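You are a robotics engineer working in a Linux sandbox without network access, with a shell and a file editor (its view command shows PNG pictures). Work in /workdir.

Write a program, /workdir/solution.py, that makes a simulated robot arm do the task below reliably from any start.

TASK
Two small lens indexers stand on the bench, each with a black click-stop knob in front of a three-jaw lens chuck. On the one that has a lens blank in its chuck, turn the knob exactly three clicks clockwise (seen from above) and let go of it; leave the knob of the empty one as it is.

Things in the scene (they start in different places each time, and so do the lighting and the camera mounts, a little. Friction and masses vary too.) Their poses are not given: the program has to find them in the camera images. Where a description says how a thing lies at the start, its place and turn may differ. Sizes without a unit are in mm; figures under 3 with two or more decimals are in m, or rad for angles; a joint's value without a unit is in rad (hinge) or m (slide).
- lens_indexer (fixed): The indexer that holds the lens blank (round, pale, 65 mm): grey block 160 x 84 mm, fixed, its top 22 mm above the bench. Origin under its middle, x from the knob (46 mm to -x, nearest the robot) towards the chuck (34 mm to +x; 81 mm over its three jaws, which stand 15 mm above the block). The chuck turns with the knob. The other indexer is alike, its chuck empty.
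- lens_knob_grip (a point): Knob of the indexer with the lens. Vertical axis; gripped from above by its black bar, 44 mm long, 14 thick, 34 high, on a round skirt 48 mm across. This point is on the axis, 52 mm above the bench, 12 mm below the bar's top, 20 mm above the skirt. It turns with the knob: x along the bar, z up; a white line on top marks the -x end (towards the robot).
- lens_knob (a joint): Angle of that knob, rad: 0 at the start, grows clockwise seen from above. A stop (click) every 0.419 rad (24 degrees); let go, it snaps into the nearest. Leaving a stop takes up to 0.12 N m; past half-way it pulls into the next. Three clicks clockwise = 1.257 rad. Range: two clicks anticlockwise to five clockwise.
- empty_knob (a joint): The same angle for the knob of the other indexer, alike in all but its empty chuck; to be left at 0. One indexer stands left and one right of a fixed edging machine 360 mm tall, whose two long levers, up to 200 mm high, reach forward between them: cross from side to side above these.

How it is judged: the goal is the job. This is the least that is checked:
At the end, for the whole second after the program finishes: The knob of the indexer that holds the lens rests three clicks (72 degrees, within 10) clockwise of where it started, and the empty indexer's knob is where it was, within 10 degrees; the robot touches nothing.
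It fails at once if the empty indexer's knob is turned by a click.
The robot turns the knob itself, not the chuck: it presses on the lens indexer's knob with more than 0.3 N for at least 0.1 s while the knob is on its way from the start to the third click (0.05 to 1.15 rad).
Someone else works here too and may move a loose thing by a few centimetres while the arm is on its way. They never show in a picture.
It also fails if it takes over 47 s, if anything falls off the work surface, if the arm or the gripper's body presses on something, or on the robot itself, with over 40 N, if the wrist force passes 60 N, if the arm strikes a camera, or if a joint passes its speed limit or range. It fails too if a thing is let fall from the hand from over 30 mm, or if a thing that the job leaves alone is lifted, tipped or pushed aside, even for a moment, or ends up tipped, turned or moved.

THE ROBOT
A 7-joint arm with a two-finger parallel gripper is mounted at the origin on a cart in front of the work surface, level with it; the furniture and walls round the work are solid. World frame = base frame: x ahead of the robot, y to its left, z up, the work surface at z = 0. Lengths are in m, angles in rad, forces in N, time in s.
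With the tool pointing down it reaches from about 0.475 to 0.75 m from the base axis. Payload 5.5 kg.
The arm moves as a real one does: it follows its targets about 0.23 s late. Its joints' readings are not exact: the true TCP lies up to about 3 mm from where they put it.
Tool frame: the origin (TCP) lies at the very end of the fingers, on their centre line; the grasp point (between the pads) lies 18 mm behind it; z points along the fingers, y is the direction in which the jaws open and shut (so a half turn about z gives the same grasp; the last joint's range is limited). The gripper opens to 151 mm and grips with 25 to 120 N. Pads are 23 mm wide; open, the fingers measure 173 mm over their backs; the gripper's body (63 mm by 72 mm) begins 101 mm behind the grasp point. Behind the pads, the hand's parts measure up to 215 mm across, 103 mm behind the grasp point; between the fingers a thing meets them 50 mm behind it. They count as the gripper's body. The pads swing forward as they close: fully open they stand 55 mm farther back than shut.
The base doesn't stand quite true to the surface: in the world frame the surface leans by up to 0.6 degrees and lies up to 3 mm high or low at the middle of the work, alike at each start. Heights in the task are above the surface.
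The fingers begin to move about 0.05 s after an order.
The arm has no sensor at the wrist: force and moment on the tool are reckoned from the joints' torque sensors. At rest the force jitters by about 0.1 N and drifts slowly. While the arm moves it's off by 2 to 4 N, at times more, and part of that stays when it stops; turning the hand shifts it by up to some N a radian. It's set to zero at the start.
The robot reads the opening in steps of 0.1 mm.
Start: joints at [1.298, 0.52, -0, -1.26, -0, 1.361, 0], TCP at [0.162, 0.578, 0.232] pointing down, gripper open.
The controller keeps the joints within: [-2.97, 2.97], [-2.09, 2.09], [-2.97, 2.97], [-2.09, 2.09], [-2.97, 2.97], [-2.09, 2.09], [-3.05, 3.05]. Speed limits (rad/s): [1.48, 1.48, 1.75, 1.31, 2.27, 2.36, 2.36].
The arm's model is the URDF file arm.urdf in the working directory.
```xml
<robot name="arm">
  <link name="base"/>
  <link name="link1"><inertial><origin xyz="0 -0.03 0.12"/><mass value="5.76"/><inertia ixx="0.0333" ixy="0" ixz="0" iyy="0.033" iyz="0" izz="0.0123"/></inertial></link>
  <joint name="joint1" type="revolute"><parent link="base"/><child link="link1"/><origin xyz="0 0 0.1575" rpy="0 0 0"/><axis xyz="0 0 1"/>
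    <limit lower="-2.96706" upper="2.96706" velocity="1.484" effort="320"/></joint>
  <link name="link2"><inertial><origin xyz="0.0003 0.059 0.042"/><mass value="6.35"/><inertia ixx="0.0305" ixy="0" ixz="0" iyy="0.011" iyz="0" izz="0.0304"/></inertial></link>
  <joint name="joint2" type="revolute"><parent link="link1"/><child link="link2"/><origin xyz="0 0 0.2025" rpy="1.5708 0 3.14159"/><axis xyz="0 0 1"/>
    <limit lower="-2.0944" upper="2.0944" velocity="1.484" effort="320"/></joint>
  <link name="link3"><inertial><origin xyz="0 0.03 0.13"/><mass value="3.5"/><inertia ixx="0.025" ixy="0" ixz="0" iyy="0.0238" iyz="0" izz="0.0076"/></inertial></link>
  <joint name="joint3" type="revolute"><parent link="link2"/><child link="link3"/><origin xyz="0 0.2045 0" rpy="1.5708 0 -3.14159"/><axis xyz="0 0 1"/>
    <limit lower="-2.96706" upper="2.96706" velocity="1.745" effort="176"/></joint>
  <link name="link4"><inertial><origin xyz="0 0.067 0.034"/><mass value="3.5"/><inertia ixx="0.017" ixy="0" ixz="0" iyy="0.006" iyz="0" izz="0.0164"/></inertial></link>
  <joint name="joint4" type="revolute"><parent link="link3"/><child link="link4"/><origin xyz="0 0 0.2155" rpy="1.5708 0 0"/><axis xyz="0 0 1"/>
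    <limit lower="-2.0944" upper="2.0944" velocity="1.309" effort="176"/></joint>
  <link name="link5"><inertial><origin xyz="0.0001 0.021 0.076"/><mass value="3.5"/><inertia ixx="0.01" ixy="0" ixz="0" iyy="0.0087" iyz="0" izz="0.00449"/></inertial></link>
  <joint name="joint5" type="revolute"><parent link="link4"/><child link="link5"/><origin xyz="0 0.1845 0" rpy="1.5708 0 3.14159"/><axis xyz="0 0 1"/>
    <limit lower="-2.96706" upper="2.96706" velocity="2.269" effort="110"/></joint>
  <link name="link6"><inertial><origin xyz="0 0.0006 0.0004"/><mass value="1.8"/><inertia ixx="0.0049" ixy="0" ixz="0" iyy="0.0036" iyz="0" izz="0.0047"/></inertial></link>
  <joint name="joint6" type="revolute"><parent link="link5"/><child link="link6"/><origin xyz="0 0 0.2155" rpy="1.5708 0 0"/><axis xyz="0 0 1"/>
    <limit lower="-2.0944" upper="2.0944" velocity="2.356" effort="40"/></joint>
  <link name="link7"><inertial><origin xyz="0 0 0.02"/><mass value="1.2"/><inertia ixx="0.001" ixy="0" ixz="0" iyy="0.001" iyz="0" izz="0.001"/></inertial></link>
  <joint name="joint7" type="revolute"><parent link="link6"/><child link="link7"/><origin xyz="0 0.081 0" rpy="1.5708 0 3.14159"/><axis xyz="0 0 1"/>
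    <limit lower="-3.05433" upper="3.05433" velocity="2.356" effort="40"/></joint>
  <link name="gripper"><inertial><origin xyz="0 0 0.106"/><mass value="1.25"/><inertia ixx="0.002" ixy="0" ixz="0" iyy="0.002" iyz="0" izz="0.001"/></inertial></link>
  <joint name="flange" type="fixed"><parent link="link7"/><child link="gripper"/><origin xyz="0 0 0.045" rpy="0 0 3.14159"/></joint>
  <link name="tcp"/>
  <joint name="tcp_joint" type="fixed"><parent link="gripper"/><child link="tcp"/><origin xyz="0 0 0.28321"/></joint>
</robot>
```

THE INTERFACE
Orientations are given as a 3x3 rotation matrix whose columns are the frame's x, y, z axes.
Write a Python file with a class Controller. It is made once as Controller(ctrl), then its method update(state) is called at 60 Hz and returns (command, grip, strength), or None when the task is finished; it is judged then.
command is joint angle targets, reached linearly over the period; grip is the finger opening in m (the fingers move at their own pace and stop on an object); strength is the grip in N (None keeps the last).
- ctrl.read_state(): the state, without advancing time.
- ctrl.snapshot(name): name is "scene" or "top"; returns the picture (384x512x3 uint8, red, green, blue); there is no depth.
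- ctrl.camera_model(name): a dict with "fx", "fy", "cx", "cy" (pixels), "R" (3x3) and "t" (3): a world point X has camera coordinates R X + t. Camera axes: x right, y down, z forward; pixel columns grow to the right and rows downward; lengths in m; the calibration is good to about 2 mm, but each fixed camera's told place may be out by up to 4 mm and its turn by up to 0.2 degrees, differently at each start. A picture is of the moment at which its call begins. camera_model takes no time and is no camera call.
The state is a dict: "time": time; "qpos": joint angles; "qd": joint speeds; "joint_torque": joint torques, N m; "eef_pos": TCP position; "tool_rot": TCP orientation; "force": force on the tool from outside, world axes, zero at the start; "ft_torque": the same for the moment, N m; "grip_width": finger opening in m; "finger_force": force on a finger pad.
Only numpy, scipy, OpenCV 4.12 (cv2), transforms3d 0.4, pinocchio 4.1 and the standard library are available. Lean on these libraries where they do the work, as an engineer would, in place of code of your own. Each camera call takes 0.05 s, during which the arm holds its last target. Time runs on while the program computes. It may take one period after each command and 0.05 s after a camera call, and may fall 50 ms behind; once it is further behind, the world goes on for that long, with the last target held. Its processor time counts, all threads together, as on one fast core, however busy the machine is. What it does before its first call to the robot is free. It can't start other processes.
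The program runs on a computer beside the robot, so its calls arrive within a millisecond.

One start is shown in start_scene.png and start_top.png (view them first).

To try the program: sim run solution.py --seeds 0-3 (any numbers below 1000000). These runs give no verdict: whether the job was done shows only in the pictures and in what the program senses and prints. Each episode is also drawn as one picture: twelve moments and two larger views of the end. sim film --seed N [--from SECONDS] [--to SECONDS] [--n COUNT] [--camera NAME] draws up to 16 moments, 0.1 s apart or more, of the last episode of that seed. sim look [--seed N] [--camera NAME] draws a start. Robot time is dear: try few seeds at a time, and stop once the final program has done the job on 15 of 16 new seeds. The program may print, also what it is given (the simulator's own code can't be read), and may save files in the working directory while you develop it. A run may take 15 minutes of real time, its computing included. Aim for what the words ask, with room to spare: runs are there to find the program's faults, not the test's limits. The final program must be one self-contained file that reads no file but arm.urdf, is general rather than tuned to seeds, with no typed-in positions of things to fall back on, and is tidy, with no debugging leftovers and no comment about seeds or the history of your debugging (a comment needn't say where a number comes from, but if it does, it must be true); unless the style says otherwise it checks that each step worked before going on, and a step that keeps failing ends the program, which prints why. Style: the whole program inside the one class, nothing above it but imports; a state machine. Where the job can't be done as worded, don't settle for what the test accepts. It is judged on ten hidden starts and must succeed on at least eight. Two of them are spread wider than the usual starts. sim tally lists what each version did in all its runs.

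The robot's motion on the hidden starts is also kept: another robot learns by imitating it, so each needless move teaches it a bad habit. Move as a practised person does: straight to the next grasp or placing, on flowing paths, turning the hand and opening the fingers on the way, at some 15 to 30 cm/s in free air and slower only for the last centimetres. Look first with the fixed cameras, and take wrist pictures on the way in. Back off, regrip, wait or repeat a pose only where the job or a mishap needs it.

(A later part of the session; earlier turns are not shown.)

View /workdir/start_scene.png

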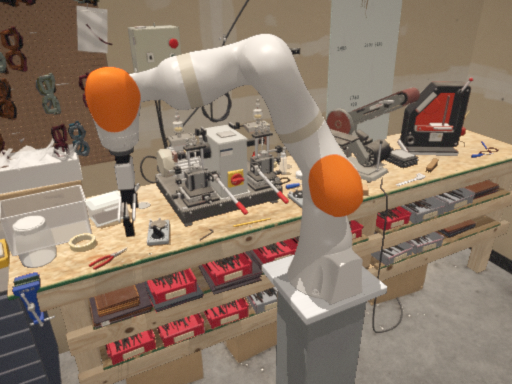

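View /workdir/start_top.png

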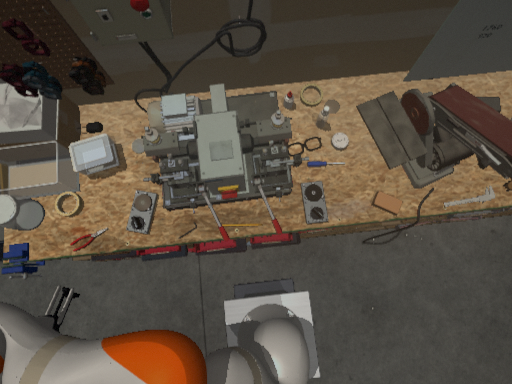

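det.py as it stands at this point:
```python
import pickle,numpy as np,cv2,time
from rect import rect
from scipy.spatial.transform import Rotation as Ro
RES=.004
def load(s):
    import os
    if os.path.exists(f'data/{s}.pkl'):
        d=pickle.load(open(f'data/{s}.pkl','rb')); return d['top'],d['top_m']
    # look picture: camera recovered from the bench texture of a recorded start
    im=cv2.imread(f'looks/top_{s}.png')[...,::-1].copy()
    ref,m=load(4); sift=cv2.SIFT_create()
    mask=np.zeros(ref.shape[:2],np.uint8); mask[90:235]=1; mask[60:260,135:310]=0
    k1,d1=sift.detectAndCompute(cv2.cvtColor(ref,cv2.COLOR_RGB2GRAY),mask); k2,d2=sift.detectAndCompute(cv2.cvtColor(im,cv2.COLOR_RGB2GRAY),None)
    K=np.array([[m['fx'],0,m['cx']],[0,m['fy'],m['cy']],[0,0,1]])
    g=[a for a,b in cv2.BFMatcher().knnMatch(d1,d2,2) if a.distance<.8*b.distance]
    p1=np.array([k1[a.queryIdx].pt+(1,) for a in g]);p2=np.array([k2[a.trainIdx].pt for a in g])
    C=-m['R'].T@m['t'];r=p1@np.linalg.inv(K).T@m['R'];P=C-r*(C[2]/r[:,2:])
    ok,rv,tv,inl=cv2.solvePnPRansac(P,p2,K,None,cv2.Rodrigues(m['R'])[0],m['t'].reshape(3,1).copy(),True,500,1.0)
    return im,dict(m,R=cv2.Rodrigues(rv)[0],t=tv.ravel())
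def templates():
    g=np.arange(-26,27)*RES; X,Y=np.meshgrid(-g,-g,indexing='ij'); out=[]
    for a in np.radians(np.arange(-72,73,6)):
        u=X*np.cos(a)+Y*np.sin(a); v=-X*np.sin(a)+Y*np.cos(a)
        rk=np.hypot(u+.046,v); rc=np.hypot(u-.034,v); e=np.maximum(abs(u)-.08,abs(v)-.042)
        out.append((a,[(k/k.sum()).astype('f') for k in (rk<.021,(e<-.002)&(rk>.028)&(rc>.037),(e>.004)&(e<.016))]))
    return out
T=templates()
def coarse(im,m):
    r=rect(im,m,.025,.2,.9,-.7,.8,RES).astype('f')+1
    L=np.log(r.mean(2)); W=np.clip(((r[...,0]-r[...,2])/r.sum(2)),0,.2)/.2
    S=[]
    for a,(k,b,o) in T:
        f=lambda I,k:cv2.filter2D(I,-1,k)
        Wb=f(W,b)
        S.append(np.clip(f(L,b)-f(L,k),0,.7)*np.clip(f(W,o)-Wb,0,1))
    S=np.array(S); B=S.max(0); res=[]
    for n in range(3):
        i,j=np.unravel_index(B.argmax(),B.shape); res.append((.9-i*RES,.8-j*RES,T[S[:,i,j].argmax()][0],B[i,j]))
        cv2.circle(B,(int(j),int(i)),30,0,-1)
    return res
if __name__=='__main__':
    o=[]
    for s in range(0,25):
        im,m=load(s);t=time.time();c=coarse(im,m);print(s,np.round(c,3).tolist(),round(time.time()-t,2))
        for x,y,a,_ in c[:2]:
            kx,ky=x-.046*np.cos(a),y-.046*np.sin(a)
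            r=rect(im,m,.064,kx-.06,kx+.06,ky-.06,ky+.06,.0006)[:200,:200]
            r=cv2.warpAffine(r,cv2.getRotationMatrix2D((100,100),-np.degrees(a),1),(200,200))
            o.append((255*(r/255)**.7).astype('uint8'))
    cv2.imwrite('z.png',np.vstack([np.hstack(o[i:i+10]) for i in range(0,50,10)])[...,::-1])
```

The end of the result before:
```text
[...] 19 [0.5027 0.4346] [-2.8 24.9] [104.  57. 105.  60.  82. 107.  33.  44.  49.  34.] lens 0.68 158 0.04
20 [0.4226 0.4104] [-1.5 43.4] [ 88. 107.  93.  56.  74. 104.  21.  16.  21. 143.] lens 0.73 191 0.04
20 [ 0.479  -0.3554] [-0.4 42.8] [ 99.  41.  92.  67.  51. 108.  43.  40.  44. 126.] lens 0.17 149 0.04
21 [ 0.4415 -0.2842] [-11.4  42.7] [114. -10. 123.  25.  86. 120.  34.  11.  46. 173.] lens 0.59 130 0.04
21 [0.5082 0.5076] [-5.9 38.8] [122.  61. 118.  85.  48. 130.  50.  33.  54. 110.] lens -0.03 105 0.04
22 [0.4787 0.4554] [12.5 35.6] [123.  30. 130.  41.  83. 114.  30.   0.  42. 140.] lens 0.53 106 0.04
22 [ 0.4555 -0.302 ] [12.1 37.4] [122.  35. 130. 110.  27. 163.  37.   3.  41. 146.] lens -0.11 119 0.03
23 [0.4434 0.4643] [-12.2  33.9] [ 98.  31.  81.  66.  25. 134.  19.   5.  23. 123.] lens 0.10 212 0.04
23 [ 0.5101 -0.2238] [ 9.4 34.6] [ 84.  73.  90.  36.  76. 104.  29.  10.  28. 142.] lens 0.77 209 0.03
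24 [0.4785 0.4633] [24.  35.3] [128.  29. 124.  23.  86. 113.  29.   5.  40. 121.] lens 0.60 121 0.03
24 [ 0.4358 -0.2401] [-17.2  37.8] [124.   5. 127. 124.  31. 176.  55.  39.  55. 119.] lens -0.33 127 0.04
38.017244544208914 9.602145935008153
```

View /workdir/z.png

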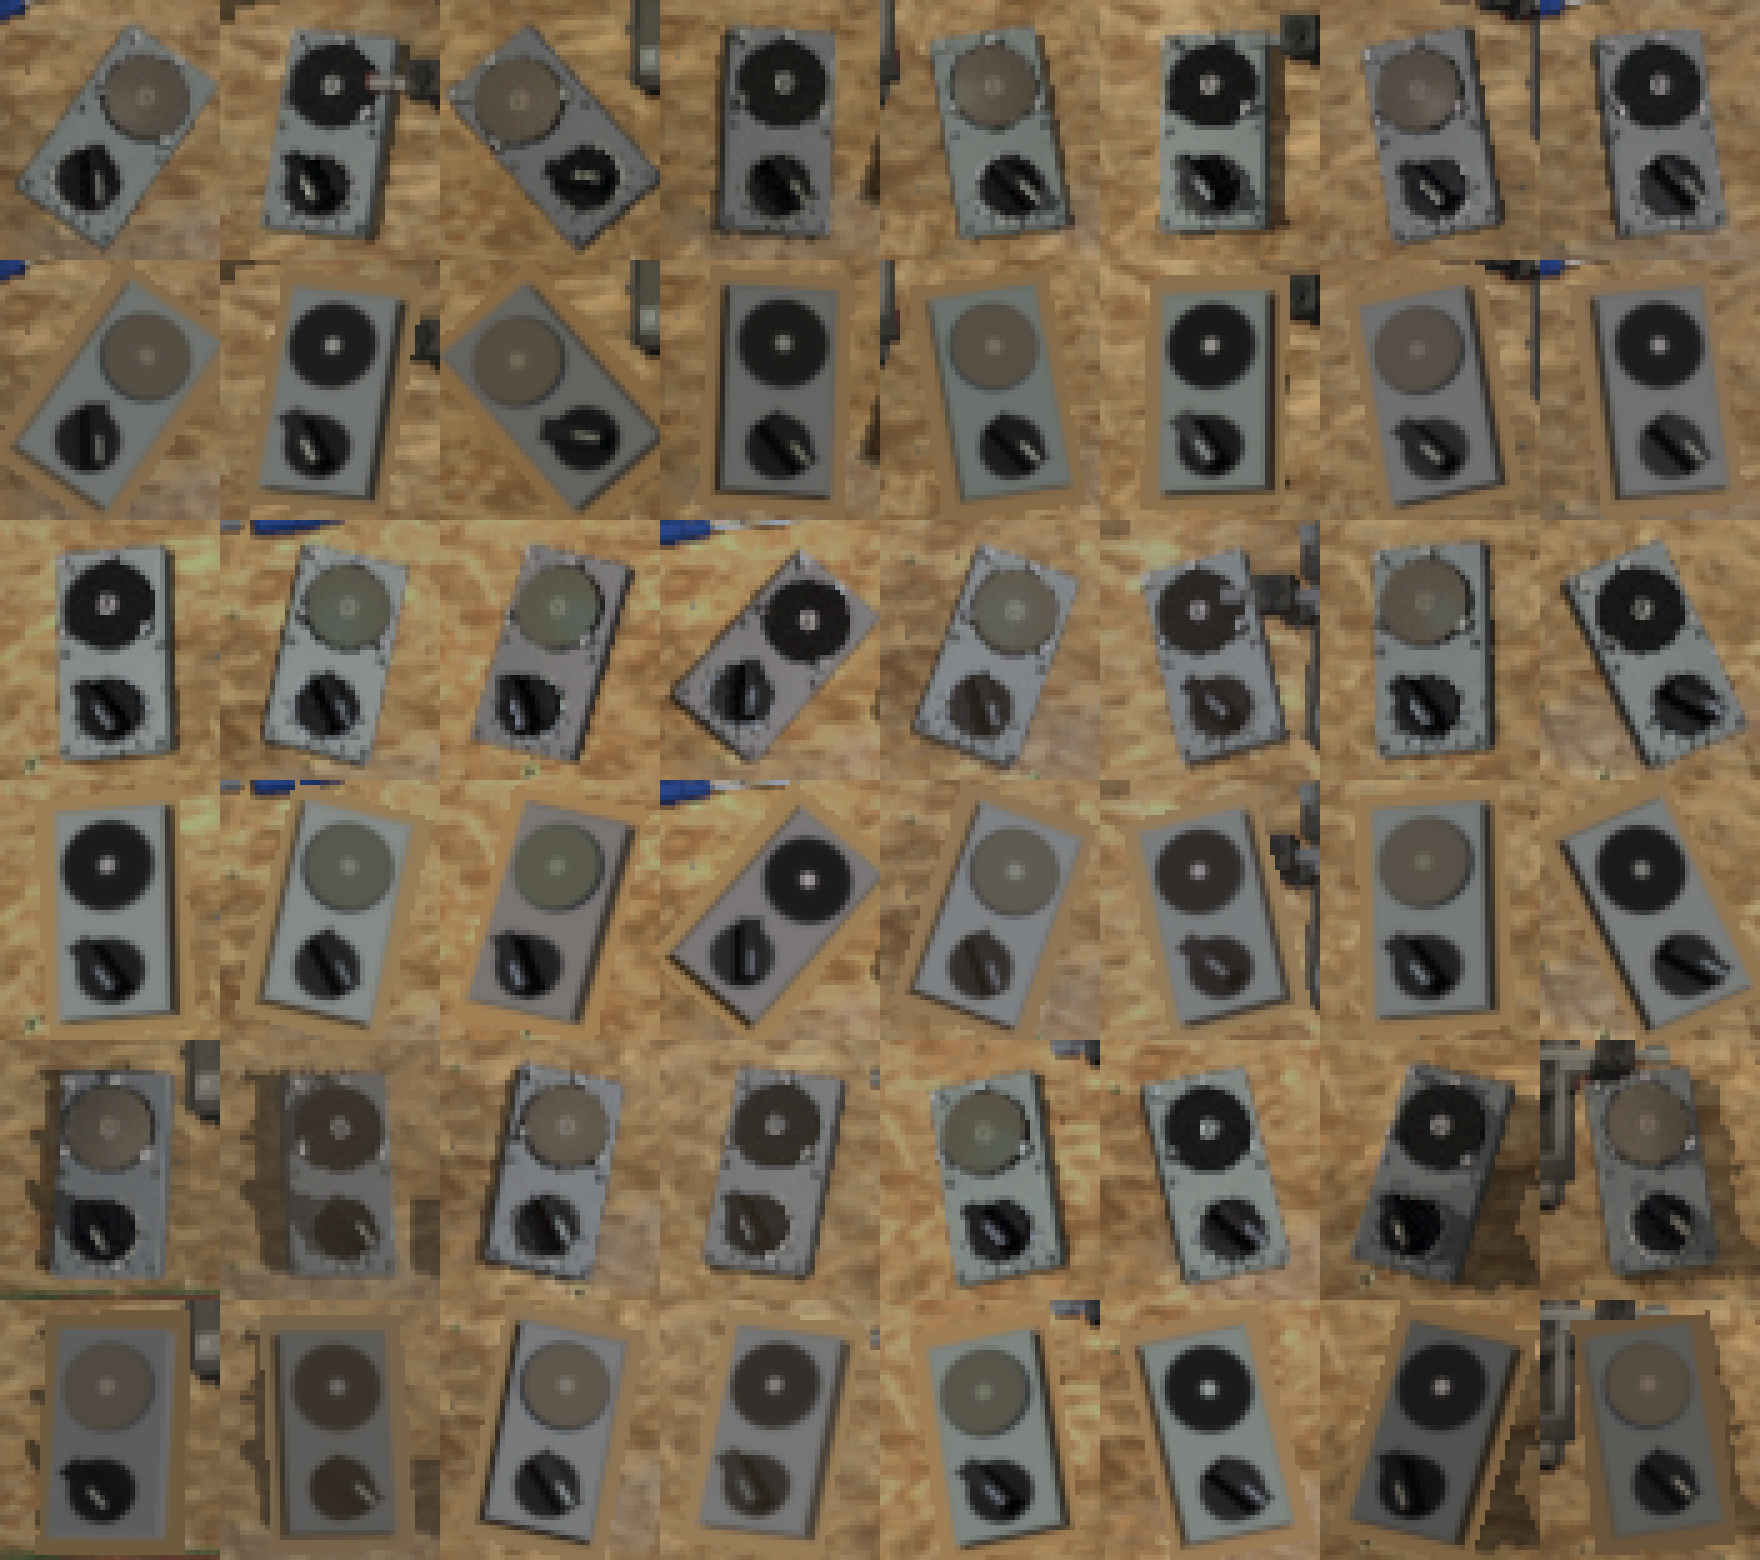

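```bash
cd /workdir; cat > solution.py <<'E'
import cv2
import numpy as np
import pinocchio as pin
from scipy.interpolate import BSpline
from scipy.optimize import least_squares
from scipy.special import expit


class Controller:
    """Turns the knob of the indexer that holds the lens three clicks clockwise.

    States: look -> approach -> grip -> turn -> release -> withdraw -> verify.
    Points of the horizontal plane are complex numbers x + iy; yaws grow anticlockwise.
    """

    DT = 1 / 60

    # The indexer, from the axis of its knob; heights above the bench.
    BLOCK_X = (-0.034, 0.126)
    BLOCK_HALF_WIDTH = 0.042
    BLOCK_TOP = 0.022
    CHUCK_X = 0.080
    CHUCK_RADIUS = 0.034
    CHUCK_TOP = 0.031
    SKIRT_RADIUS = 0.024
    SKIRT_TOP = 0.032
    BAR_HALF_LENGTH = 0.022
    BAR_THICKNESS = 0.014
    BAR_TOP = 0.064
    CLICK = np.radians(24)
    CLICKS_WANTED = 3
    STOPS = np.radians(np.arange(84, -85, -24))  # bar's yaw on the block at each stop, clockwise

    # The hand and its path.
    OPENING = 0.044
    STRENGTH = 25.0
    GRIP_HEIGHT = 0.044
    CLEAR_HEIGHT = 0.100
    CROSSING_HEIGHT = 0.265
    CROSSING_RADIUS = 0.40
    SPEED = 0.29
    SLOW_SPEED = 0.07
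    ACCELERATION = 0.6
    TURN_TIME = 1.8

    def __init__(self, ctrl):
        cv2.setNumThreads(1)
        self.ctrl = ctrl
        self.model = pin.buildModelFromUrdf("arm.urdf")
        self.data = self.model.createData()
        self.tcp = self.model.getFrameId("tcp")
        state = ctrl.read_state()
        self.q = np.array(state["qpos"])
        self.pos = np.array(state["eef_pos"])
        self.yaw = self.tool_yaw(state)
        self.opening = state["grip_width"]
        self.enter(self.look)

    def update(self, state):
        self.state(state)
        if self.state is None:
            return None
        self.elapsed += self.DT
        self.q = self.inverse_kinematics(self.pos, self.yaw)
        return self.q.copy(), self.opening, self.STRENGTH

    def enter(self, state):
        self.state = state
        self.elapsed = 0.0

    def finish(self, message):
        print(message)
        self.state = None

    # ---------------------------------------------------------------- states

    def look(self, state):
        image, camera = self.ctrl.snapshot("top"), self.ctrl.camera_model("top")
        found = [self.fit_indexer(image, camera, *guess) for guess in self.detect(image, camera)]
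        empty, lens = sorted(found, key=lambda f: f["paleness"])
        self.stop = int(np.argmin(lens["misfit"] + empty["misfit"]))
        self.lens = lens
        print(found, self.stop)
        bar = lens["yaw"] + self.STOPS[self.stop]
        self.plan_approach(lens["knob"], bar, empty["knob"])
        self.enter(self.approach)

    def approach(self, state):
        if self.follow_path() and np.linalg.norm(state["eef_pos"] - self.pos) < 0.002:
            self.force_zero = state["force"].copy()
            self.enter(self.grip)

    def grip(self, state):
        self.opening = max(0.0, self.OPENING - 0.03 * self.elapsed)
        self.yield_sideways(state)
        if self.elapsed > 2.2:
            self.turn_from = self.yaw
            self.enter(self.turn)

    def turn(self, state):
        self.yaw = self.turn_from - self.CLICKS_WANTED * self.CLICK * self.ease(self.elapsed / self.TURN_TIME)
        self.yield_sideways(state)
        if self.elapsed > self.TURN_TIME + 0.5:
            self.enter(self.release)

    def release(self, state):
        self.opening = self.OPENING
        if state["grip_width"] > 0.03:
            self.plan([self.pos, [*self.pos[:2], self.CLEAR_HEIGHT]], self.yaw, self.SPEED)
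            self.enter(self.withdraw)

    def withdraw(self, state):
        if self.follow_path() and np.linalg.norm(state["eef_pos"] - self.pos) < 0.005:
            self.finish("done")

    # ---------------------------------------------------------------- motion

    @staticmethod
    def ease(share):
        share = np.clip(share, 0.0, 1.0)
        return share * share * (3 - 2 * share)

    @staticmethod
    def tool_yaw(state):
        return np.arctan2(state["tool_rot"][1, 0], state["tool_rot"][0, 0])

    def inverse_kinematics(self, pos, yaw):
        """Joint angles for the tool pointing down, with the elbow (joint 3) kept where it is."""
        goal = pin.SE3(pin.rpy.rpyToMatrix(np.pi, 0.0, yaw), np.asarray(pos))
        free = [0, 1, 3, 4, 5, 6]
        q = self.q.copy()
        for _ in range(3):
            jacobian = pin.computeFrameJacobian(self.model, self.data, q, self.tcp)
            pin.framesForwardKinematics(self.model, self.data, q)
            error = pin.log6(self.data.oMf[self.tcp].actInv(goal)).vector
            q[free] += np.linalg.lstsq(jacobian[:, free], error, rcond=1e-3)[0]
        step = 0.8 * self.model.velocityLimit * self.DT
        q = np.clip(q, self.q - step, self.q + step)
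        return np.clip(q, self.model.lowerPositionLimit + 0.02, self.model.upperPositionLimit - 0.02)

    def plan_approach(self, knob, bar, other_knob):
        here = complex(*self.pos[:2])
        over = lambda point, z: [point.real, point.imag, z]
        points = [self.pos]
        if abs(np.angle(other_knob / here)) < abs(np.angle(knob / here)):
            middle = (knob + other_knob) / 2
            points += [over(middle * self.CROSSING_RADIUS / abs(middle), self.CROSSING_HEIGHT + 0.01),
                       over(knob, self.CROSSING_HEIGHT)]
        else:
            points += [over(knob, self.pos[2] - 0.03)]
        points += [over(knob, self.CLEAR_HEIGHT + 0.02), over(knob, self.GRIP_HEIGHT)]
        # Of the two equal grasps, take the one that keeps the last joint nearer its middle.
        easiest = np.angle(knob) + self.CLICKS_WANTED * self.CLICK / 2
        self.plan(points, bar + np.pi * np.round((easiest - bar) / np.pi), self.SLOW_SPEED)

    def plan(self, points, yaw, low_speed):
        """Time a smooth path by the control points; the hand turns and narrows on the way."""
        degree = min(2, len(points) - 1)
        knots = np.r_[[0] * degree, np.linspace(0, 1, len(points) - degree + 1), [1] * degree]
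        path = BSpline(knots, np.array(points), degree)(np.linspace(0, 1, 300))
        steps = np.linalg.norm(np.diff(path, axis=0), axis=1)
        along = np.r_[0, np.cumsum(steps)]
        height = np.maximum(path[:, 2] - self.BAR_TOP - 0.01, 0)
        speed = np.minimum(self.SPEED, np.sqrt(low_speed**2 + self.ACCELERATION * height))
        speed = np.minimum(speed, np.sqrt(2 * self.ACCELERATION * np.minimum(along, along[-1] - along)))
        times = np.r_[0, np.cumsum(2 * steps / (speed[1:] + speed[:-1]))]
        share = self.ease(times / (0.7 * times[-1]))
        self.path = times, np.c_[path, self.yaw + share * (yaw - self.yaw),
                                 self.opening + share * (self.OPENING - self.opening)]

    def follow_path(self):
        times, rows = self.path
        *pos, self.yaw, self.opening = (np.interp(self.elapsed, times, column) for column in rows.T)
        self.pos = np.array(pos)
        return self.elapsed >= times[-1]

    def yield_sideways(self, state):
        jaws = state["tool_rot"][:, 1] * [1, 1, 0]
        push = (state["force"] - self.force_zero) @ jaws
        push -= np.clip(push, -1.5, 1.5)
        self.pos = self.pos + jaws * np.clip(0.0003 * push, -0.02, 0.02) * self.DT

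    # ---------------------------------------------------------------- vision

    def detect(self, image, camera):
        """Rough (knob, yaw) of the two best matches to: black disc on a grey block on wood."""
        cell = 0.005
        xs, ys = np.arange(0.2, 0.9, cell), np.arange(-0.8, 0.8, cell)
        plane = np.stack(np.meshgrid(xs, ys, [self.BLOCK_TOP], indexing="ij"), -1)[:, :, 0]
        seen = (plane @ camera["R"].T + camera["t"]).astype(np.float32)
        view = cv2.remap(image, camera["fx"] * seen[..., 0] / seen[..., 2] + camera["cx"],
                         camera["fy"] * seen[..., 1] / seen[..., 2] + camera["cy"],
                         cv2.INTER_LINEAR).astype(np.float32) + 1
        light = np.log(view.mean(2))
        wood = np.clip(5 * (view[..., 0] - view[..., 2]) / view.sum(2), 0, 1)

        def mean(picture, mask):
            return cv2.filter2D(picture, -1, (mask / mask.sum()).astype(np.float32))

        offsets = np.arange(-30, 31) * cell
        grid = offsets[:, None] + 1j * offsets
        knob_light = mean(light, abs(grid) < self.SKIRT_RADIUS - 0.003)
        yaws = np.radians(np.arange(-80, 81, 10))
        scores = []
        for yaw in yaws:
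            local = grid * np.exp(-1j * yaw)
            edge = self.box(local, *self.BLOCK_X, self.BLOCK_HALF_WIDTH)
            block = ((edge < -0.002) & (abs(local) > self.SKIRT_RADIUS + 0.004)
                     & (abs(local - self.CHUCK_X) > self.CHUCK_RADIUS + 0.003))
            around = (edge > 0.004) & (edge < 0.016)
            scores.append(np.clip(mean(light, block) - knob_light, 0, 0.7)
                          * np.clip(mean(wood, around) - mean(wood, block), 0, 1))
        best, best_yaw = np.max(scores, 0), yaws[np.argmax(scores, 0)]
        places = plane[..., 0] + 1j * plane[..., 1]
        guesses = []
        for _ in range(2):
            peak = np.unravel_index(best.argmax(), best.shape)
            if best[peak] > 0.2:
                guesses.append((places[peak], best_yaw[peak]))
            best[abs(places - places[peak]) < 0.2] = 0
        return guesses

    @staticmethod
    def box(point, x_from, x_to, half_width):
        """Distance outside a rectangle, negative inside it."""
        return np.maximum(np.maximum(x_from - point.real, point.real - x_to), abs(point.imag) - half_width)

    def fit_indexer(self, image, camera, knob, yaw):
        """Fit a drawing of the indexer to the picture, once with the bar in each stop."""
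        eye = -camera["R"].T @ camera["t"]
        rows, columns = np.indices(image.shape[:2])
        rays = np.stack([(columns - camera["cx"]) / camera["fx"], (rows - camera["cy"]) / camera["fy"],
                         np.ones(rows.shape)], -1) @ camera["R"]
        slopes = (rays[..., 0] + 1j * rays[..., 1]) / rays[..., 2]
        floor = complex(*eye[:2]) - slopes * eye[2]
        local = (floor + slopes * self.BLOCK_TOP - knob) * np.exp(-1j * yaw)
        near = self.box(local, *self.BLOCK_X, self.BLOCK_HALF_WIDTH) < 0.014
        floor, slopes, pixels = floor[near], slopes[near], image[near].astype(float)

        def draw(pose, stop):
            shares = self.surface_shares(floor - complex(*pose[:2]), slopes, pose[2], pose[2] + stop)
            colours = np.linalg.solve(shares.T @ shares + 1e-3 * np.eye(shares.shape[1]), shares.T @ pixels)
            return (shares @ colours - pixels).ravel(), colours.mean(1)

        fits = [least_squares(lambda pose: draw(pose, stop)[0], [knob.real, knob.imag, yaw],
                              x_scale=[0.001, 0.001, 0.02], loss="soft_l1", f_scale=15, max_nfev=5)
                for stop in self.STOPS]
        costs = np.array([fit.cost for fit in fits])
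        pose = fits[costs.argmin()].x
        _, _, block, _, chuck, _, skirt, *_ = draw(pose, self.STOPS[costs.argmin()])[1]
        return {"knob": complex(*pose[:2]), "yaw": pose[2], "misfit": costs / costs.min(),
                "paleness": (chuck - skirt) / (block - skirt)}

    def surface_shares(self, floor, slopes, yaw, bar_yaw):
        """How much of each pixel each surface fills; a pixel's ray is at floor + slopes * z."""
        def at(z, turn=yaw):
            return (floor + slopes * z) * np.exp(-1j * turn)

        def block(z):
            return self.box(at(z), *self.BLOCK_X, self.BLOCK_HALF_WIDTH)

        def bar(z):
            return self.box(at(z, bar_yaw), -self.BAR_HALF_LENGTH, self.BAR_HALF_LENGTH, self.BAR_THICKNESS / 2)

        outlines = [
            np.minimum(block(0), block(self.BLOCK_TOP / 2)),                       # block's sides
            block(self.BLOCK_TOP),                                                 # block's top
            abs(at(self.BLOCK_TOP) - self.CHUCK_X) - self.CHUCK_RADIUS,            # chuck's rim
            abs(at(self.CHUCK_TOP) - self.CHUCK_X) - self.CHUCK_RADIUS,            # chuck or lens
            abs(at(self.CHUCK_TOP) - self.CHUCK_X) - 0.006,                        # chuck's hub
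            np.minimum(abs(at(self.BLOCK_TOP)), abs(at(self.SKIRT_TOP))) - self.SKIRT_RADIUS,
            np.min([bar(z) for z in np.linspace(self.SKIRT_TOP, self.BAR_TOP, 4)[:3]], 0),
            bar(self.BAR_TOP),
            self.box(at(self.BAR_TOP, bar_yaw), -0.021, -0.002, 0.0015),           # white line
        ]
        shares, left = [], 1.0
        for outline in reversed(outlines):
            cover = expit(-outline / 0.0013)
            shares.append(left * cover)
            left = left * (1 - cover)
        return np.array([left, *reversed(shares)]).T
E
for s in $(seq 25 80); do f=$(sim look --seed $s --camera top | sed 's/picture: //'); mv $f looks/top_$s.png; done
cat > vtest.py <<'E'
from det import load
import solution,numpy as np,time,sys
np.set_printoptions(precision=2,suppress=True,linewidth=200)
c=solution.Controller.__new__(solution.Controller)
for s in range(81):
    im,m=load(s);t=time.process_time();g=c.detect(im,m);t1=time.process_time()
    f=sorted([c.fit_indexer(im,m,*a) for a in g],key=lambda f:f['paleness'])
    if len(f)<2: print(s,'MISS');continue
    print(s,*['| %.3f %.3f %5.1f pale %.2f stop %d mg %.3f'%(k['knob'].real,k['knob'].imag,np.degrees(k['yaw']),k['paleness'],k['misfit'].argmin(),np.delete(k['misfit'],2).min()-k['misfit'][2]) for k in f],'t %.2f %.2f'%(t1-t,time.process_time()-t1))
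E
OMP_NUM_THREADS=1 OPENBLAS_NUM_THREADS=1 python vtest.py
```

```text
0 | 0.555 0.460  -5.8 pale 0.01 stop 2 mg 0.153 | 0.493 -0.293 -35.9 pale 0.57 stop 2 mg 0.154 t 0.15 0.13
1 | 0.468 -0.319  -5.2 pale 0.01 stop 2 mg 0.067 | 0.442 0.389  41.4 pale 0.71 stop 2 mg 0.171 t 0.14 0.13
2 | 0.523 0.451   1.0 pale -0.05 stop 2 mg 0.048 | 0.457 -0.233   6.8 pale 0.61 stop 2 mg 0.078 t 0.14 0.12
3 | 0.497 -0.356   4.4 pale -0.24 stop 2 mg 0.178 | 0.475 0.423  11.7 pale 0.53 stop 2 mg 0.227 t 0.15 0.13
4 | 0.435 0.439   3.1 pale -0.03 stop 2 mg 0.180 | 0.491 -0.281 -15.7 pale 0.47 stop 2 mg 0.082 t 0.15 0.13
5 | 0.499 -0.285 -43.9 pale -0.17 stop 2 mg 0.098 | 0.450 0.500 -14.8 pale 0.62 stop 2 mg 0.233 t 0.15 0.13
6 | 0.544 0.422  16.2 pale 0.03 stop 2 mg 0.118 | 0.457 -0.271 -20.0 pale 0.50 stop 2 mg 0.073 t 0.15 0.13
7 | 0.453 -0.374  22.5 pale -0.13 stop 2 mg 0.129 | 0.457 0.489   4.0 pale 0.54 stop 2 mg 0.228 t 0.15 0.13
8 | 0.499 0.465  23.5 pale -0.09 stop 2 mg 0.193 | 0.456 -0.318  23.2 pale 0.55 stop 2 mg 0.144 t 0.15 0.13
9 | 0.429 -0.238  12.0 pale -0.10 stop 2 mg 0.119 | 0.484 0.480  -2.3 pale 0.63 stop 2 mg 0.240 t 0.15 0.13
10 | 0.460 0.502  22.6 pale 0.00 stop 2 mg 0.156 | 0.456 -0.270 -27.4 pale 0.58 stop 2 mg 0.028 t 0.14 0.12
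11 | 0.430 0.428   6.5 pale 0.01 stop 2 mg 0.088 | 0.439 -0.315 -41.7 pale 0.69 stop 2 mg 0.056 t 0.14 0.13
12 | 0.422 -0.290  -8.0 pale -0.24 stop 2 mg 0.178 | 0.484 0.486   3.6 pale 0.56 stop 2 mg 0.174 t 0.14 0.12
13 | 0.551 -0.261 -38.9 pale -0.10 stop 2 mg 0.102 | 0.479 0.473 -29.9 pale 0.57 stop 2 mg 0.150 t 0.14 0.13
14 | 0.442 -0.342  24.4 pale -0.20 stop 2 mg 0.049 | 0.450 0.434  29.6 pale 0.67 stop 3 mg -0.056 t 0.14 0.13
15 | 0.452 0.468 -20.3 pale -0.03 stop 2 mg 0.116 | 0.435 -0.242 -23.5 pale 0.47 stop 2 mg 0.106 t 0.15 0.13
16 | 0.505 -0.281  -3.0 pale -0.07 stop 2 mg 0.109 | 0.483 0.466  -3.4 pale 0.59 stop 2 mg 0.179 t 0.14 0.12
17 | 0.509 0.502   4.9 pale 0.03 stop 2 mg 0.051 | 0.461 -0.318 -18.7 pale 0.55 stop 2 mg 0.091 t 0.15 0.13
18 | 0.473 -0.297  11.2 pale -0.07 stop 2 mg 0.105 | 0.508 0.452   4.4 pale 0.65 stop 2 mg 0.186 t 0.14 0.12
19 | 0.529 -0.257  18.4 pale -0.02 stop 7 mg -0.016 | 0.503 0.435  -2.9 pale 0.68 stop 3 mg -0.000 t 0.14 0.12
20 | 0.479 -0.356  -0.3 pale 0.17 stop 2 mg 0.020 | 0.423 0.410  -1.0 pale 0.73 stop 2 mg 0.025 t 0.14 0.13
21 | 0.508 0.508  -5.9 pale -0.04 stop 2 mg 0.084 | 0.442 -0.284 -11.1 pale 0.59 stop 2 mg 0.043 t 0.14 0.12
22 | 0.455 -0.302  12.1 pale -0.11 stop 2 mg 0.121 | 0.479 0.455  12.4 pale 0.53 stop 2 mg 0.230 t 0.14 0.12
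23 | 0.443 0.462 -11.0 pale 0.06 stop 2 mg 0.031 | 0.510 -0.224   9.4 pale 0.77 stop 2 mg 0.043 t 0.14 0.13
24 | 0.436 -0.240 -17.1 pale -0.33 stop 2 mg 0.053 | 0.478 0.463  24.0 pale 0.60 stop 2 mg 0.175 t 0.14 0.13
25 | 0.497 0.477 -10.3 pale 0.04 stop 2 mg 0.091 | 0.453 -0.359   1.7 pale 0.65 stop 2 mg 0.049 t 0.14 0.13
26 | 0.531 0.469   6.4 pale -0.04 stop 2 mg 0.157 | 0.493 -0.262  -1.1 pale 0.55 stop 2 mg 0.135 t 0.14 0.12
27 | 0.430 -0.390  -6.9 pale 0.02 stop 1 mg -0.020 | 0.469 0.418   0.6 pale 0.64 stop 2 mg 0.130 t 0.14 0.12
28 | 0.506 0.509  25.3 pale 0.04 stop 2 mg 0.103 | 0.497 -0.313  -5.8 pale 0.58 stop 2 mg 0.072 t 0.14 0.12
29 | 0.513 0.444 -12.3 pale -0.07 stop 2 mg 0.072 | 0.441 -0.354 -35.7 pale 0.67 stop 2 mg 0.134 t 0.14 0.13
30 | 0.540 0.466 -16.7 pale 0.10 stop 2 mg 0.017 | 0.460 -0.365  -9.7 pale 0.62 stop 1 mg -0.012 t 0.14 0.12
31 | 0.518 -0.327  -1.0 pale -0.16 stop 2 mg 0.013 | 0.509 0.424  12.0 pale 0.55 stop 2 mg 0.047 t 0.14 0.12
32 | 0.444 -0.270  29.1 pale -0.04 stop 2 mg 0.075 | 0.478 0.410  -2.8 pale 0.54 stop 2 mg 0.077 t 0.14 0.12
33 | 0.437 -0.260   9.1 pale 0.03 stop 2 mg 0.003 | 0.507 0.458 -13.4 pale 0.61 stop 2 mg 0.038 t 0.14 0.13
34 | 0.524 0.424   1.7 pale 0.04 stop 2 mg 0.018 | 0.471 -0.295   7.0 pale 0.54 stop 2 mg 0.018 t 0.14 0.13
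35 | 0.434 -0.362  28.1 pale -0.01 stop 2 mg 0.066 | 0.486 0.412  -1.9 pale 0.58 stop 2 mg 0.068 t 0.14 0.13
36 | 0.524 0.486   0.2 pale 0.12 stop 3 mg -0.004 | 0.465 -0.370  -6.1 pale 0.57 stop 4 mg -0.041 t 0.14 0.12
37 | 0.434 -0.381 -11.3 pale -0.10 stop 2 mg 0.114 | 0.485 0.446   4.3 pale 0.51 stop 2 mg 0.204 t 0.14 0.13
38 | 0.510 0.455   2.8 pale 0.02 stop 2 mg 0.129 | 0.450 -0.349  -7.2 pale 0.53 stop 2 mg 0.096 t 0.14 0.13
39 | 0.543 -0.219   1.1 pale 0.08 stop 7 mg -0.027 | 0.440 0.437  -5.8 pale 0.61 stop 2 mg 0.035 t 0.14 0.12
40 | 0.513 -0.241  20.2 pale -0.15 stop 2 mg 0.009 | 0.430 0.523  -2.8 pale 0.63 stop 2 mg 0.128 t 0.14 0.12
41 | 0.506 0.474  28.3 pale -0.10 stop 2 mg 0.151 | 0.422 -0.340  18.7 pale 0.47 stop 2 mg 0.057 t 0.14 0.13
42 | 0.499 0.513   3.2 pale 0.07 stop 2 mg 0.041 | 0.478 -0.383  10.9 pale 0.54 stop 3 mg -0.010 t 0.14 0.12
43 | 0.452 0.447  17.0 pale -0.06 stop 2 mg 0.130 | 0.444 -0.301  -0.8 pale 0.45 stop 2 mg 0.122 t 0.15 0.13
44 | 0.442 0.475  13.9 pale 0.10 stop 2 mg 0.079 | 0.426 -0.379  -0.4 pale 0.73 stop 2 mg 0.031 t 0.15 0.12
45 | 0.480 0.542  -1.7 pale 0.12 stop 2 mg 0.030 | 0.453 -0.333  -5.1 pale 0.75 stop 2 mg 0.014 t 0.15 0.13
46 | 0.487 0.491  -6.2 pale 0.01 stop 2 mg 0.053 | 0.422 -0.331   3.6 pale 0.58 stop 2 mg 0.027 t 0.15 0.13
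47 | 0.482 0.450  -6.8 pale 0.06 stop 2 mg 0.021 | 0.432 -0.277   2.8 pale 0.57 stop 3 mg -0.017 t 0.15 0.13
48 | 0.527 0.473   2.1 pale -0.02 stop 2 mg 0.045 | 0.489 -0.291   2.4 pale 0.62 stop 2 mg 0.107 t 0.15 0.13
49 | 0.481 0.441  32.2 pale 0.03 stop 2 mg 0.113 | 0.434 -0.327  23.6 pale 0.60 stop 2 mg 0.109 t 0.15 0.13
50 | 0.471 0.503 -11.6 pale 0.08 stop 2 mg 0.082 | 0.433 -0.289  32.9 pale 0.61 stop 2 mg 0.059 t 0.15 0.12
51 | 0.507 -0.355  -3.0 pale -0.08 stop 2 mg 0.136 | 0.437 0.486  12.8 pale 0.63 stop 2 mg 0.109 t 0.14 0.13
52 | 0.456 -0.217  -7.8 pale 0.06 stop 0 mg -0.067 | 0.443 0.544 -28.7 pale 0.87 stop 2 mg 0.039 t 0.14 0.12
53 | 0.423 -0.239  16.0 pale -0.14 stop 2 mg 0.079 | 0.464 0.421  -3.3 pale 0.62 stop 2 mg 0.126 t 0.15 0.13
54 | 0.535 -0.280 -21.7 pale -0.18 stop 2 mg 0.040 | 0.454 0.492   4.5 pale 0.63 stop 2 mg 0.081 t 0.14 0.12
55 | 0.462 -0.272  14.3 pale -0.05 stop 1 mg -0.025 | 0.485 0.529 -14.7 pale 0.72 stop 2 mg 0.109 t 0.14 0.13
56 | 0.532 0.468  -8.3 pale 0.05 stop 2 mg 0.065 | 0.423 -0.305   1.9 pale 0.88 stop 2 mg 0.020 t 0.15 0.12
57 | 0.443 0.486  27.2 pale 0.13 stop 3 mg -0.017 | 0.447 -0.245  22.8 pale 0.63 stop 0 mg -0.026 t 0.14 0.13
58 | 0.470 -0.299  -3.8 pale 0.02 stop 1 mg -0.055 | 0.507 0.464 -13.4 pale 0.55 stop 2 mg 0.044 t 0.15 0.12
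59 | 0.517 -0.266  30.1 pale -0.07 stop 2 mg 0.054 | 0.468 0.475   3.3 pale 0.60 stop 2 mg 0.197 t 0.14 0.12
60 | 0.447 -0.277  47.1 pale 0.05 stop 2 mg 0.046 | 0.487 0.424  -2.1 pale 0.72 stop 2 mg 0.078 t 0.14 0.12
61 | 0.447 -0.331  32.8 pale -0.12 stop 2 mg 0.061 | 0.442 0.426  27.8 pale 0.63 stop 2 mg 0.067 t 0.15 0.13
62 | 0.454 -0.349  16.6 pale -0.04 stop 2 mg 0.134 | 0.483 0.484 -26.0 pale 0.60 stop 2 mg 0.130 t 0.14 0.12
63 | 0.509 -0.224 -21.0 pale 0.03 stop 1 mg -0.017 | 0.475 0.480  18.6 pale 0.65 stop 3 mg -0.026 t 0.14 0.13
64 | 0.424 -0.309  12.4 pale -0.23 stop 2 mg 0.115 | 0.431 0.496  -7.7 pale 0.60 stop 2 mg 0.195 t 0.15 0.13
65 | 0.466 -0.331 -33.0 pale 0.03 stop 2 mg 0.012 | 0.531 0.446  -1.6 pale 0.65 stop 2 mg 0.009 t 0.14 0.13
66 | 0.462 -0.208  -8.9 pale -0.14 stop 2 mg 0.128 | 0.496 0.471 -10.2 pale 0.61 stop 2 mg 0.117 t 0.15 0.12
67 | 0.422 -0.410   6.9 pale -0.00 stop 2 mg 0.053 | 0.463 0.407  10.6 pale 0.61 stop 2 mg 0.069 t 0.14 0.12
68 | 0.501 0.428 -20.5 pale -0.01 stop 2 mg 0.014 | 0.465 -0.323 -17.7 pale 0.73 stop 2 mg 0.028 t 0.15 0.13
69 | 0.432 0.453  11.5 pale 0.05 stop 2 mg 0.126 | 0.437 -0.313   1.6 pale 0.55 stop 2 mg 0.098 t 0.15 0.13
70 | 0.535 0.450 -25.0 pale 0.07 stop 2 mg 0.040 | 0.476 -0.341   6.1 pale 0.84 stop 2 mg 0.034 t 0.14 0.13
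71 | 0.481 0.501   3.0 pale 0.07 stop 2 mg 0.138 | 0.534 -0.250  11.8 pale 0.48 stop 2 mg 0.037 t 0.15 0.12
72 | 0.482 -0.369   6.7 pale 0.00 stop 1 mg -0.051 | 0.492 0.433 -10.0 pale 0.64 stop 2 mg 0.024 t 0.15 0.12
73 | 0.426 -0.227  -6.9 pale -0.13 stop 2 mg 0.053 | 0.453 0.414   8.5 pale 0.62 stop 2 mg 0.138 t 0.15 0.13
74 | 0.461 -0.312   9.4 pale 0.04 stop 1 mg -0.010 | 0.458 0.501  -1.0 pale 0.68 stop 2 mg 0.081 t 0.15 0.13
75 | 0.506 0.494  15.8 pale -0.05 stop 2 mg 0.128 | 0.460 -0.252  -8.3 pale 0.46 stop 2 mg 0.126 t 0.15 0.13
76 | 0.583 0.434  12.1 pale 0.11 stop 2 mg 0.018 | 0.475 -0.303   3.8 pale 0.79 stop 2 mg 0.001 t 0.15 0.13
77 | 0.473 -0.357 -10.0 pale -0.06 stop 2 mg 0.078 | 0.477 0.438  18.5 pale 0.63 stop 2 mg 0.189 t 0.15 0.13
78 | 0.457 -0.264 -11.6 pale -0.27 stop 2 mg 0.135 | 0.492 0.406  17.8 pale 0.67 stop 2 mg 0.128 t 0.15 0.13
79 | 0.593 -0.286  10.7 pale -0.15 stop 2 mg 0.028 | 0.521 0.416 -43.7 pale 0.63 stop 2 mg 0.025 t 0.15 0.14
80 | 0.455 -0.240   4.7 pale -0.12 stop 2 mg 0.095 | 0.464 0.493 -11.1 pale 0.66 stop 2 mg 0.142 t 0.15 0.13
```

```bash
cd /workdir; cat > vshow.py <<'E'
from det import *
import solution,sys
c=solution.Controller.__new__(solution.Controller);o=[]
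for s in map(int,sys.argv[1:]):
    im,m=load(s)
    for k,a in c.detect(im,m):
        P=m['R']@[k.real+.03,k.imag,.02]+m['t'];cx,cy=int(m['fx']*P[0]/P[2]+m['cx']),int(m['fy']*P[1]/P[2]+m['cy'])
        r=cv2.resize((255*(im[cy-24:cy+24,cx-20:cx+20]/255)**.75).astype('uint8'),None,fx=6,fy=6,interpolation=cv2.INTER_NEAREST)
        cv2.putText(r,str(s),(5,20),0,.7,(0,255,0),2);o.append(r)
cv2.imwrite('z.png',np.vstack([np.hstack(o[i:i+8]) for i in range(0,len(o),8)])[...,::-1])
E
python vshow.py 14 19 27 30 36 39 42 47 52 55 57 58 63 72 74 76
```

View /workdir/z.png

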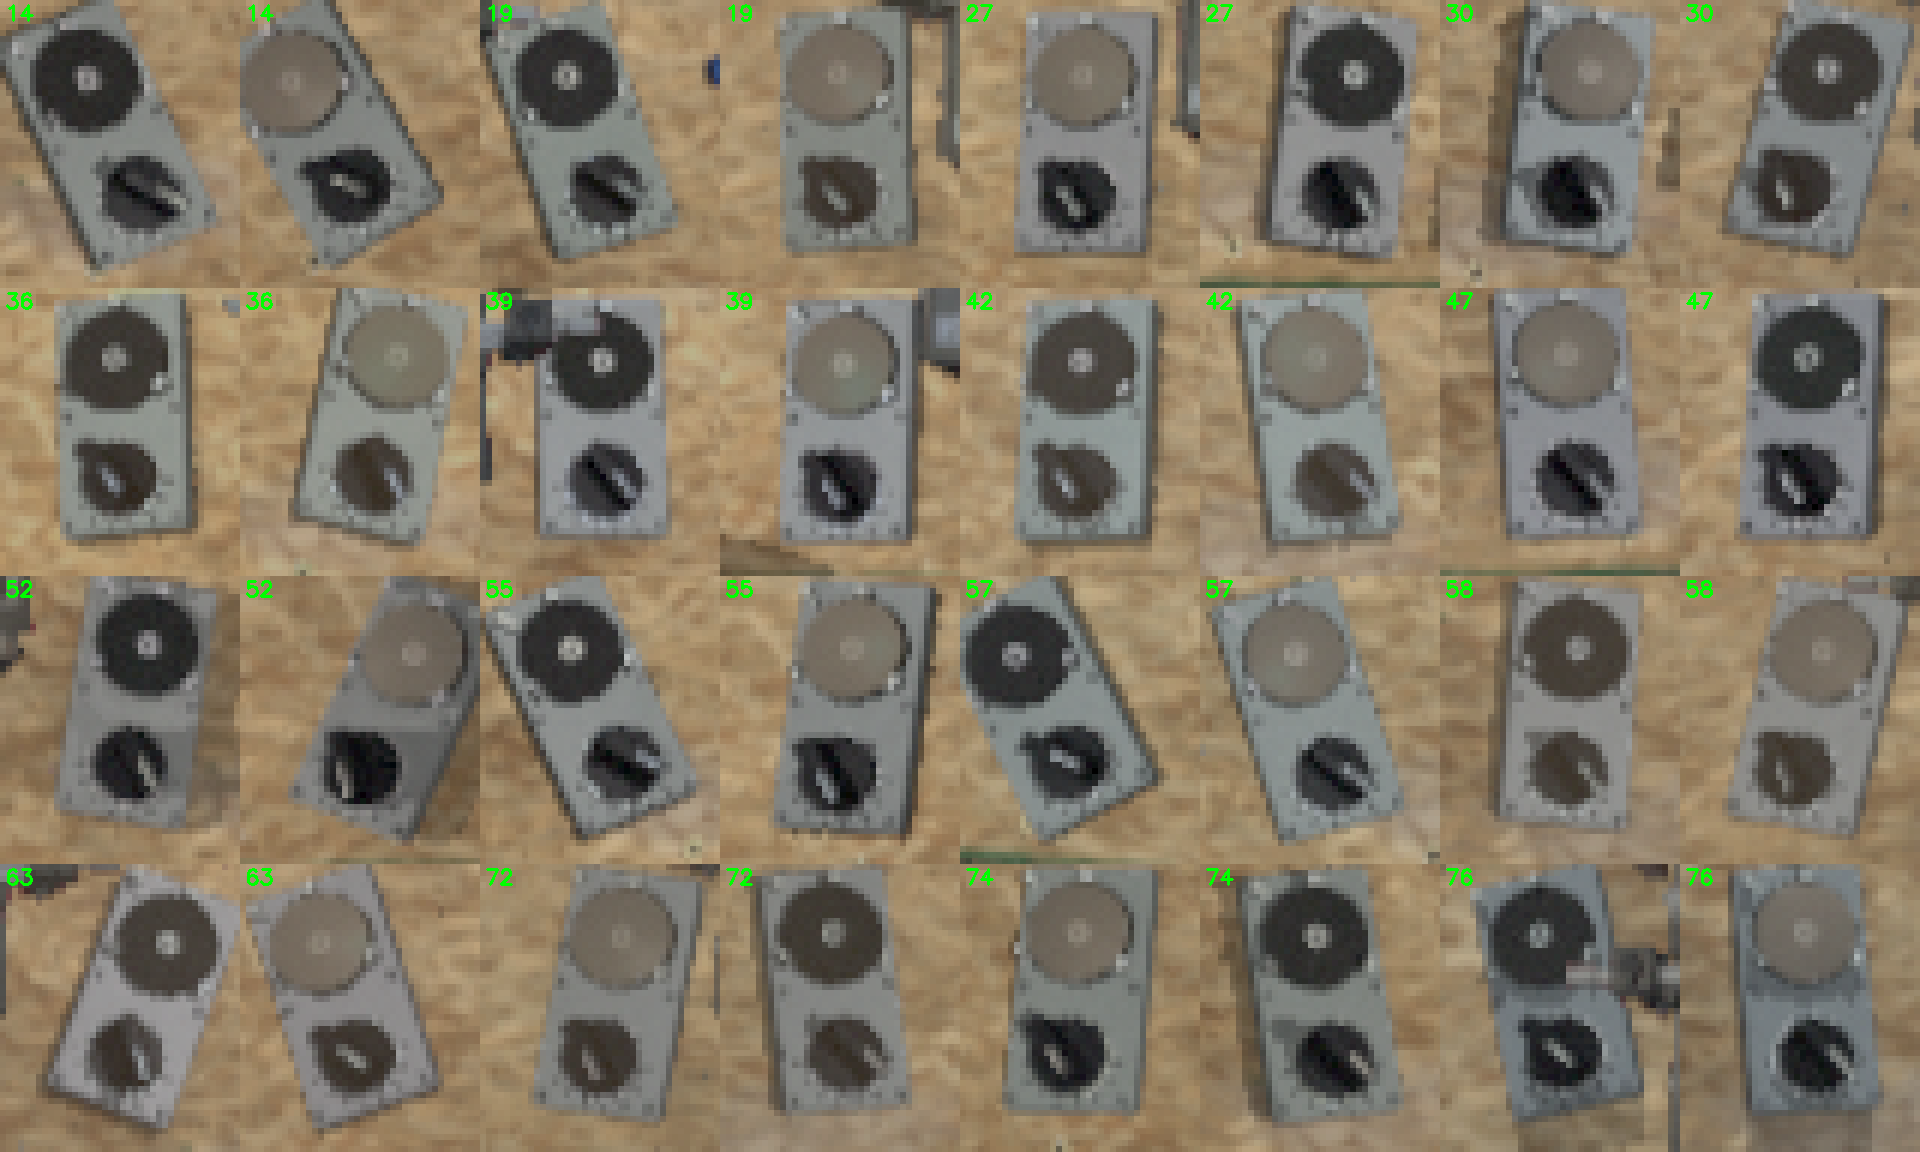

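```bash
cd /workdir; python - <<'E'
from det import *
for s in (14,19,27,36,52,57,63,9,12,22):
    im,m=load(s);print(s,(-m['R'].T@m['t']).round(3))
E
python - <<'E'
s=open('det.py').read()
s=s.replace("    return im,dict(m,R=cv2.Rodrigues(rv)[0],t=tv.ravel())","""    from scipy.optimize import least_squares
    inl=inl.ravel();C0=np.array([.29,-.005,1.365])
    def f(p):
        R=cv2.Rodrigues(p[:3])[0];Q=(P[inl]-p[3:])@R.T@K.T
        return np.r_[(Q[:,:2]/Q[:,2:]-p2[inl]).ravel()/.6,(p[3:]-C0)/.012]
    p=least_squares(f,np.r_[cv2.Rodrigues(m['R'])[0].ravel(),C0],loss='soft_l1').x;R=cv2.Rodrigues(p[:3])[0]
    return im,dict(m,R=R,t=-R@p[3:])""")
open('det.py','w').write(s)
from det import *
for s in (14,19,27,36,52,57,63,9,12,22):
    im,m=load(s);print(s,(-m['R'].T@m['t']).round(3))
E
OMP_NUM_THREADS=1 OPENBLAS_NUM_THREADS=1 python vtest.py > v.txt; grep -E "mg (-|0\.0[0-3])" v.txt
```

```text
14 [0.39  0.044 1.297]
19 [ 0.726 -0.012  1.409]
27 [ 0.357 -0.03   1.418]
36 [0.822 0.004 1.375]
52 [ 0.706 -0.017  1.405]
57 [0.814 0.019 1.351]
63 [ 0.463 -0.007  1.418]
9 [ 0.235 -0.018  1.367]
12 [0.297 0.02  1.387]
22 [ 0.296 -0.012  1.378]
14 [ 0.298 -0.015  1.354]
19 [0.292 0.002 1.383]
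27 [ 0.294 -0.024  1.392]
36 [ 0.297 -0.046  1.354]
52 [ 0.292 -0.002  1.369]
57 [ 0.296 -0.017  1.365]
63 [2.90e-01 1.00e-03 1.38e+00]
9 [ 0.242 -0.014  1.369]
12 [0.291 0.014 1.385]
22 [ 0.296 -0.011  1.378]
20 | 0.479 -0.356  -0.3 pale 0.17 stop 2 mg 0.020 | 0.423 0.410  -1.0 pale 0.73 stop 2 mg 0.025 t 0.14 0.12
23 | 0.443 0.462 -11.0 pale 0.06 stop 2 mg 0.031 | 0.510 -0.224   9.4 pale 0.77 stop 2 mg 0.043 t 0.14 0.11
27 | 0.426 -0.383  -7.3 pale -0.00 stop 2 mg 0.037 | 0.466 0.413   1.4 pale 0.63 stop 2 mg 0.178 t 0.15 0.12
30 | 0.492 0.432 -13.2 pale 0.05 stop 2 mg 0.028 | 0.446 -0.372  -9.0 pale 0.62 stop 2 mg 0.023 t 0.15 0.12
65 | 0.466 -0.332 -33.0 pale 0.03 stop 2 mg 0.010 | 0.531 0.446  -1.7 pale 0.65 stop 2 mg 0.007 t 0.14 0.12
71 | 0.481 0.500   3.1 pale 0.07 stop 2 mg 0.137 | 0.535 -0.250  11.8 pale 0.48 stop 2 mg 0.037 t 0.14 0.12
```

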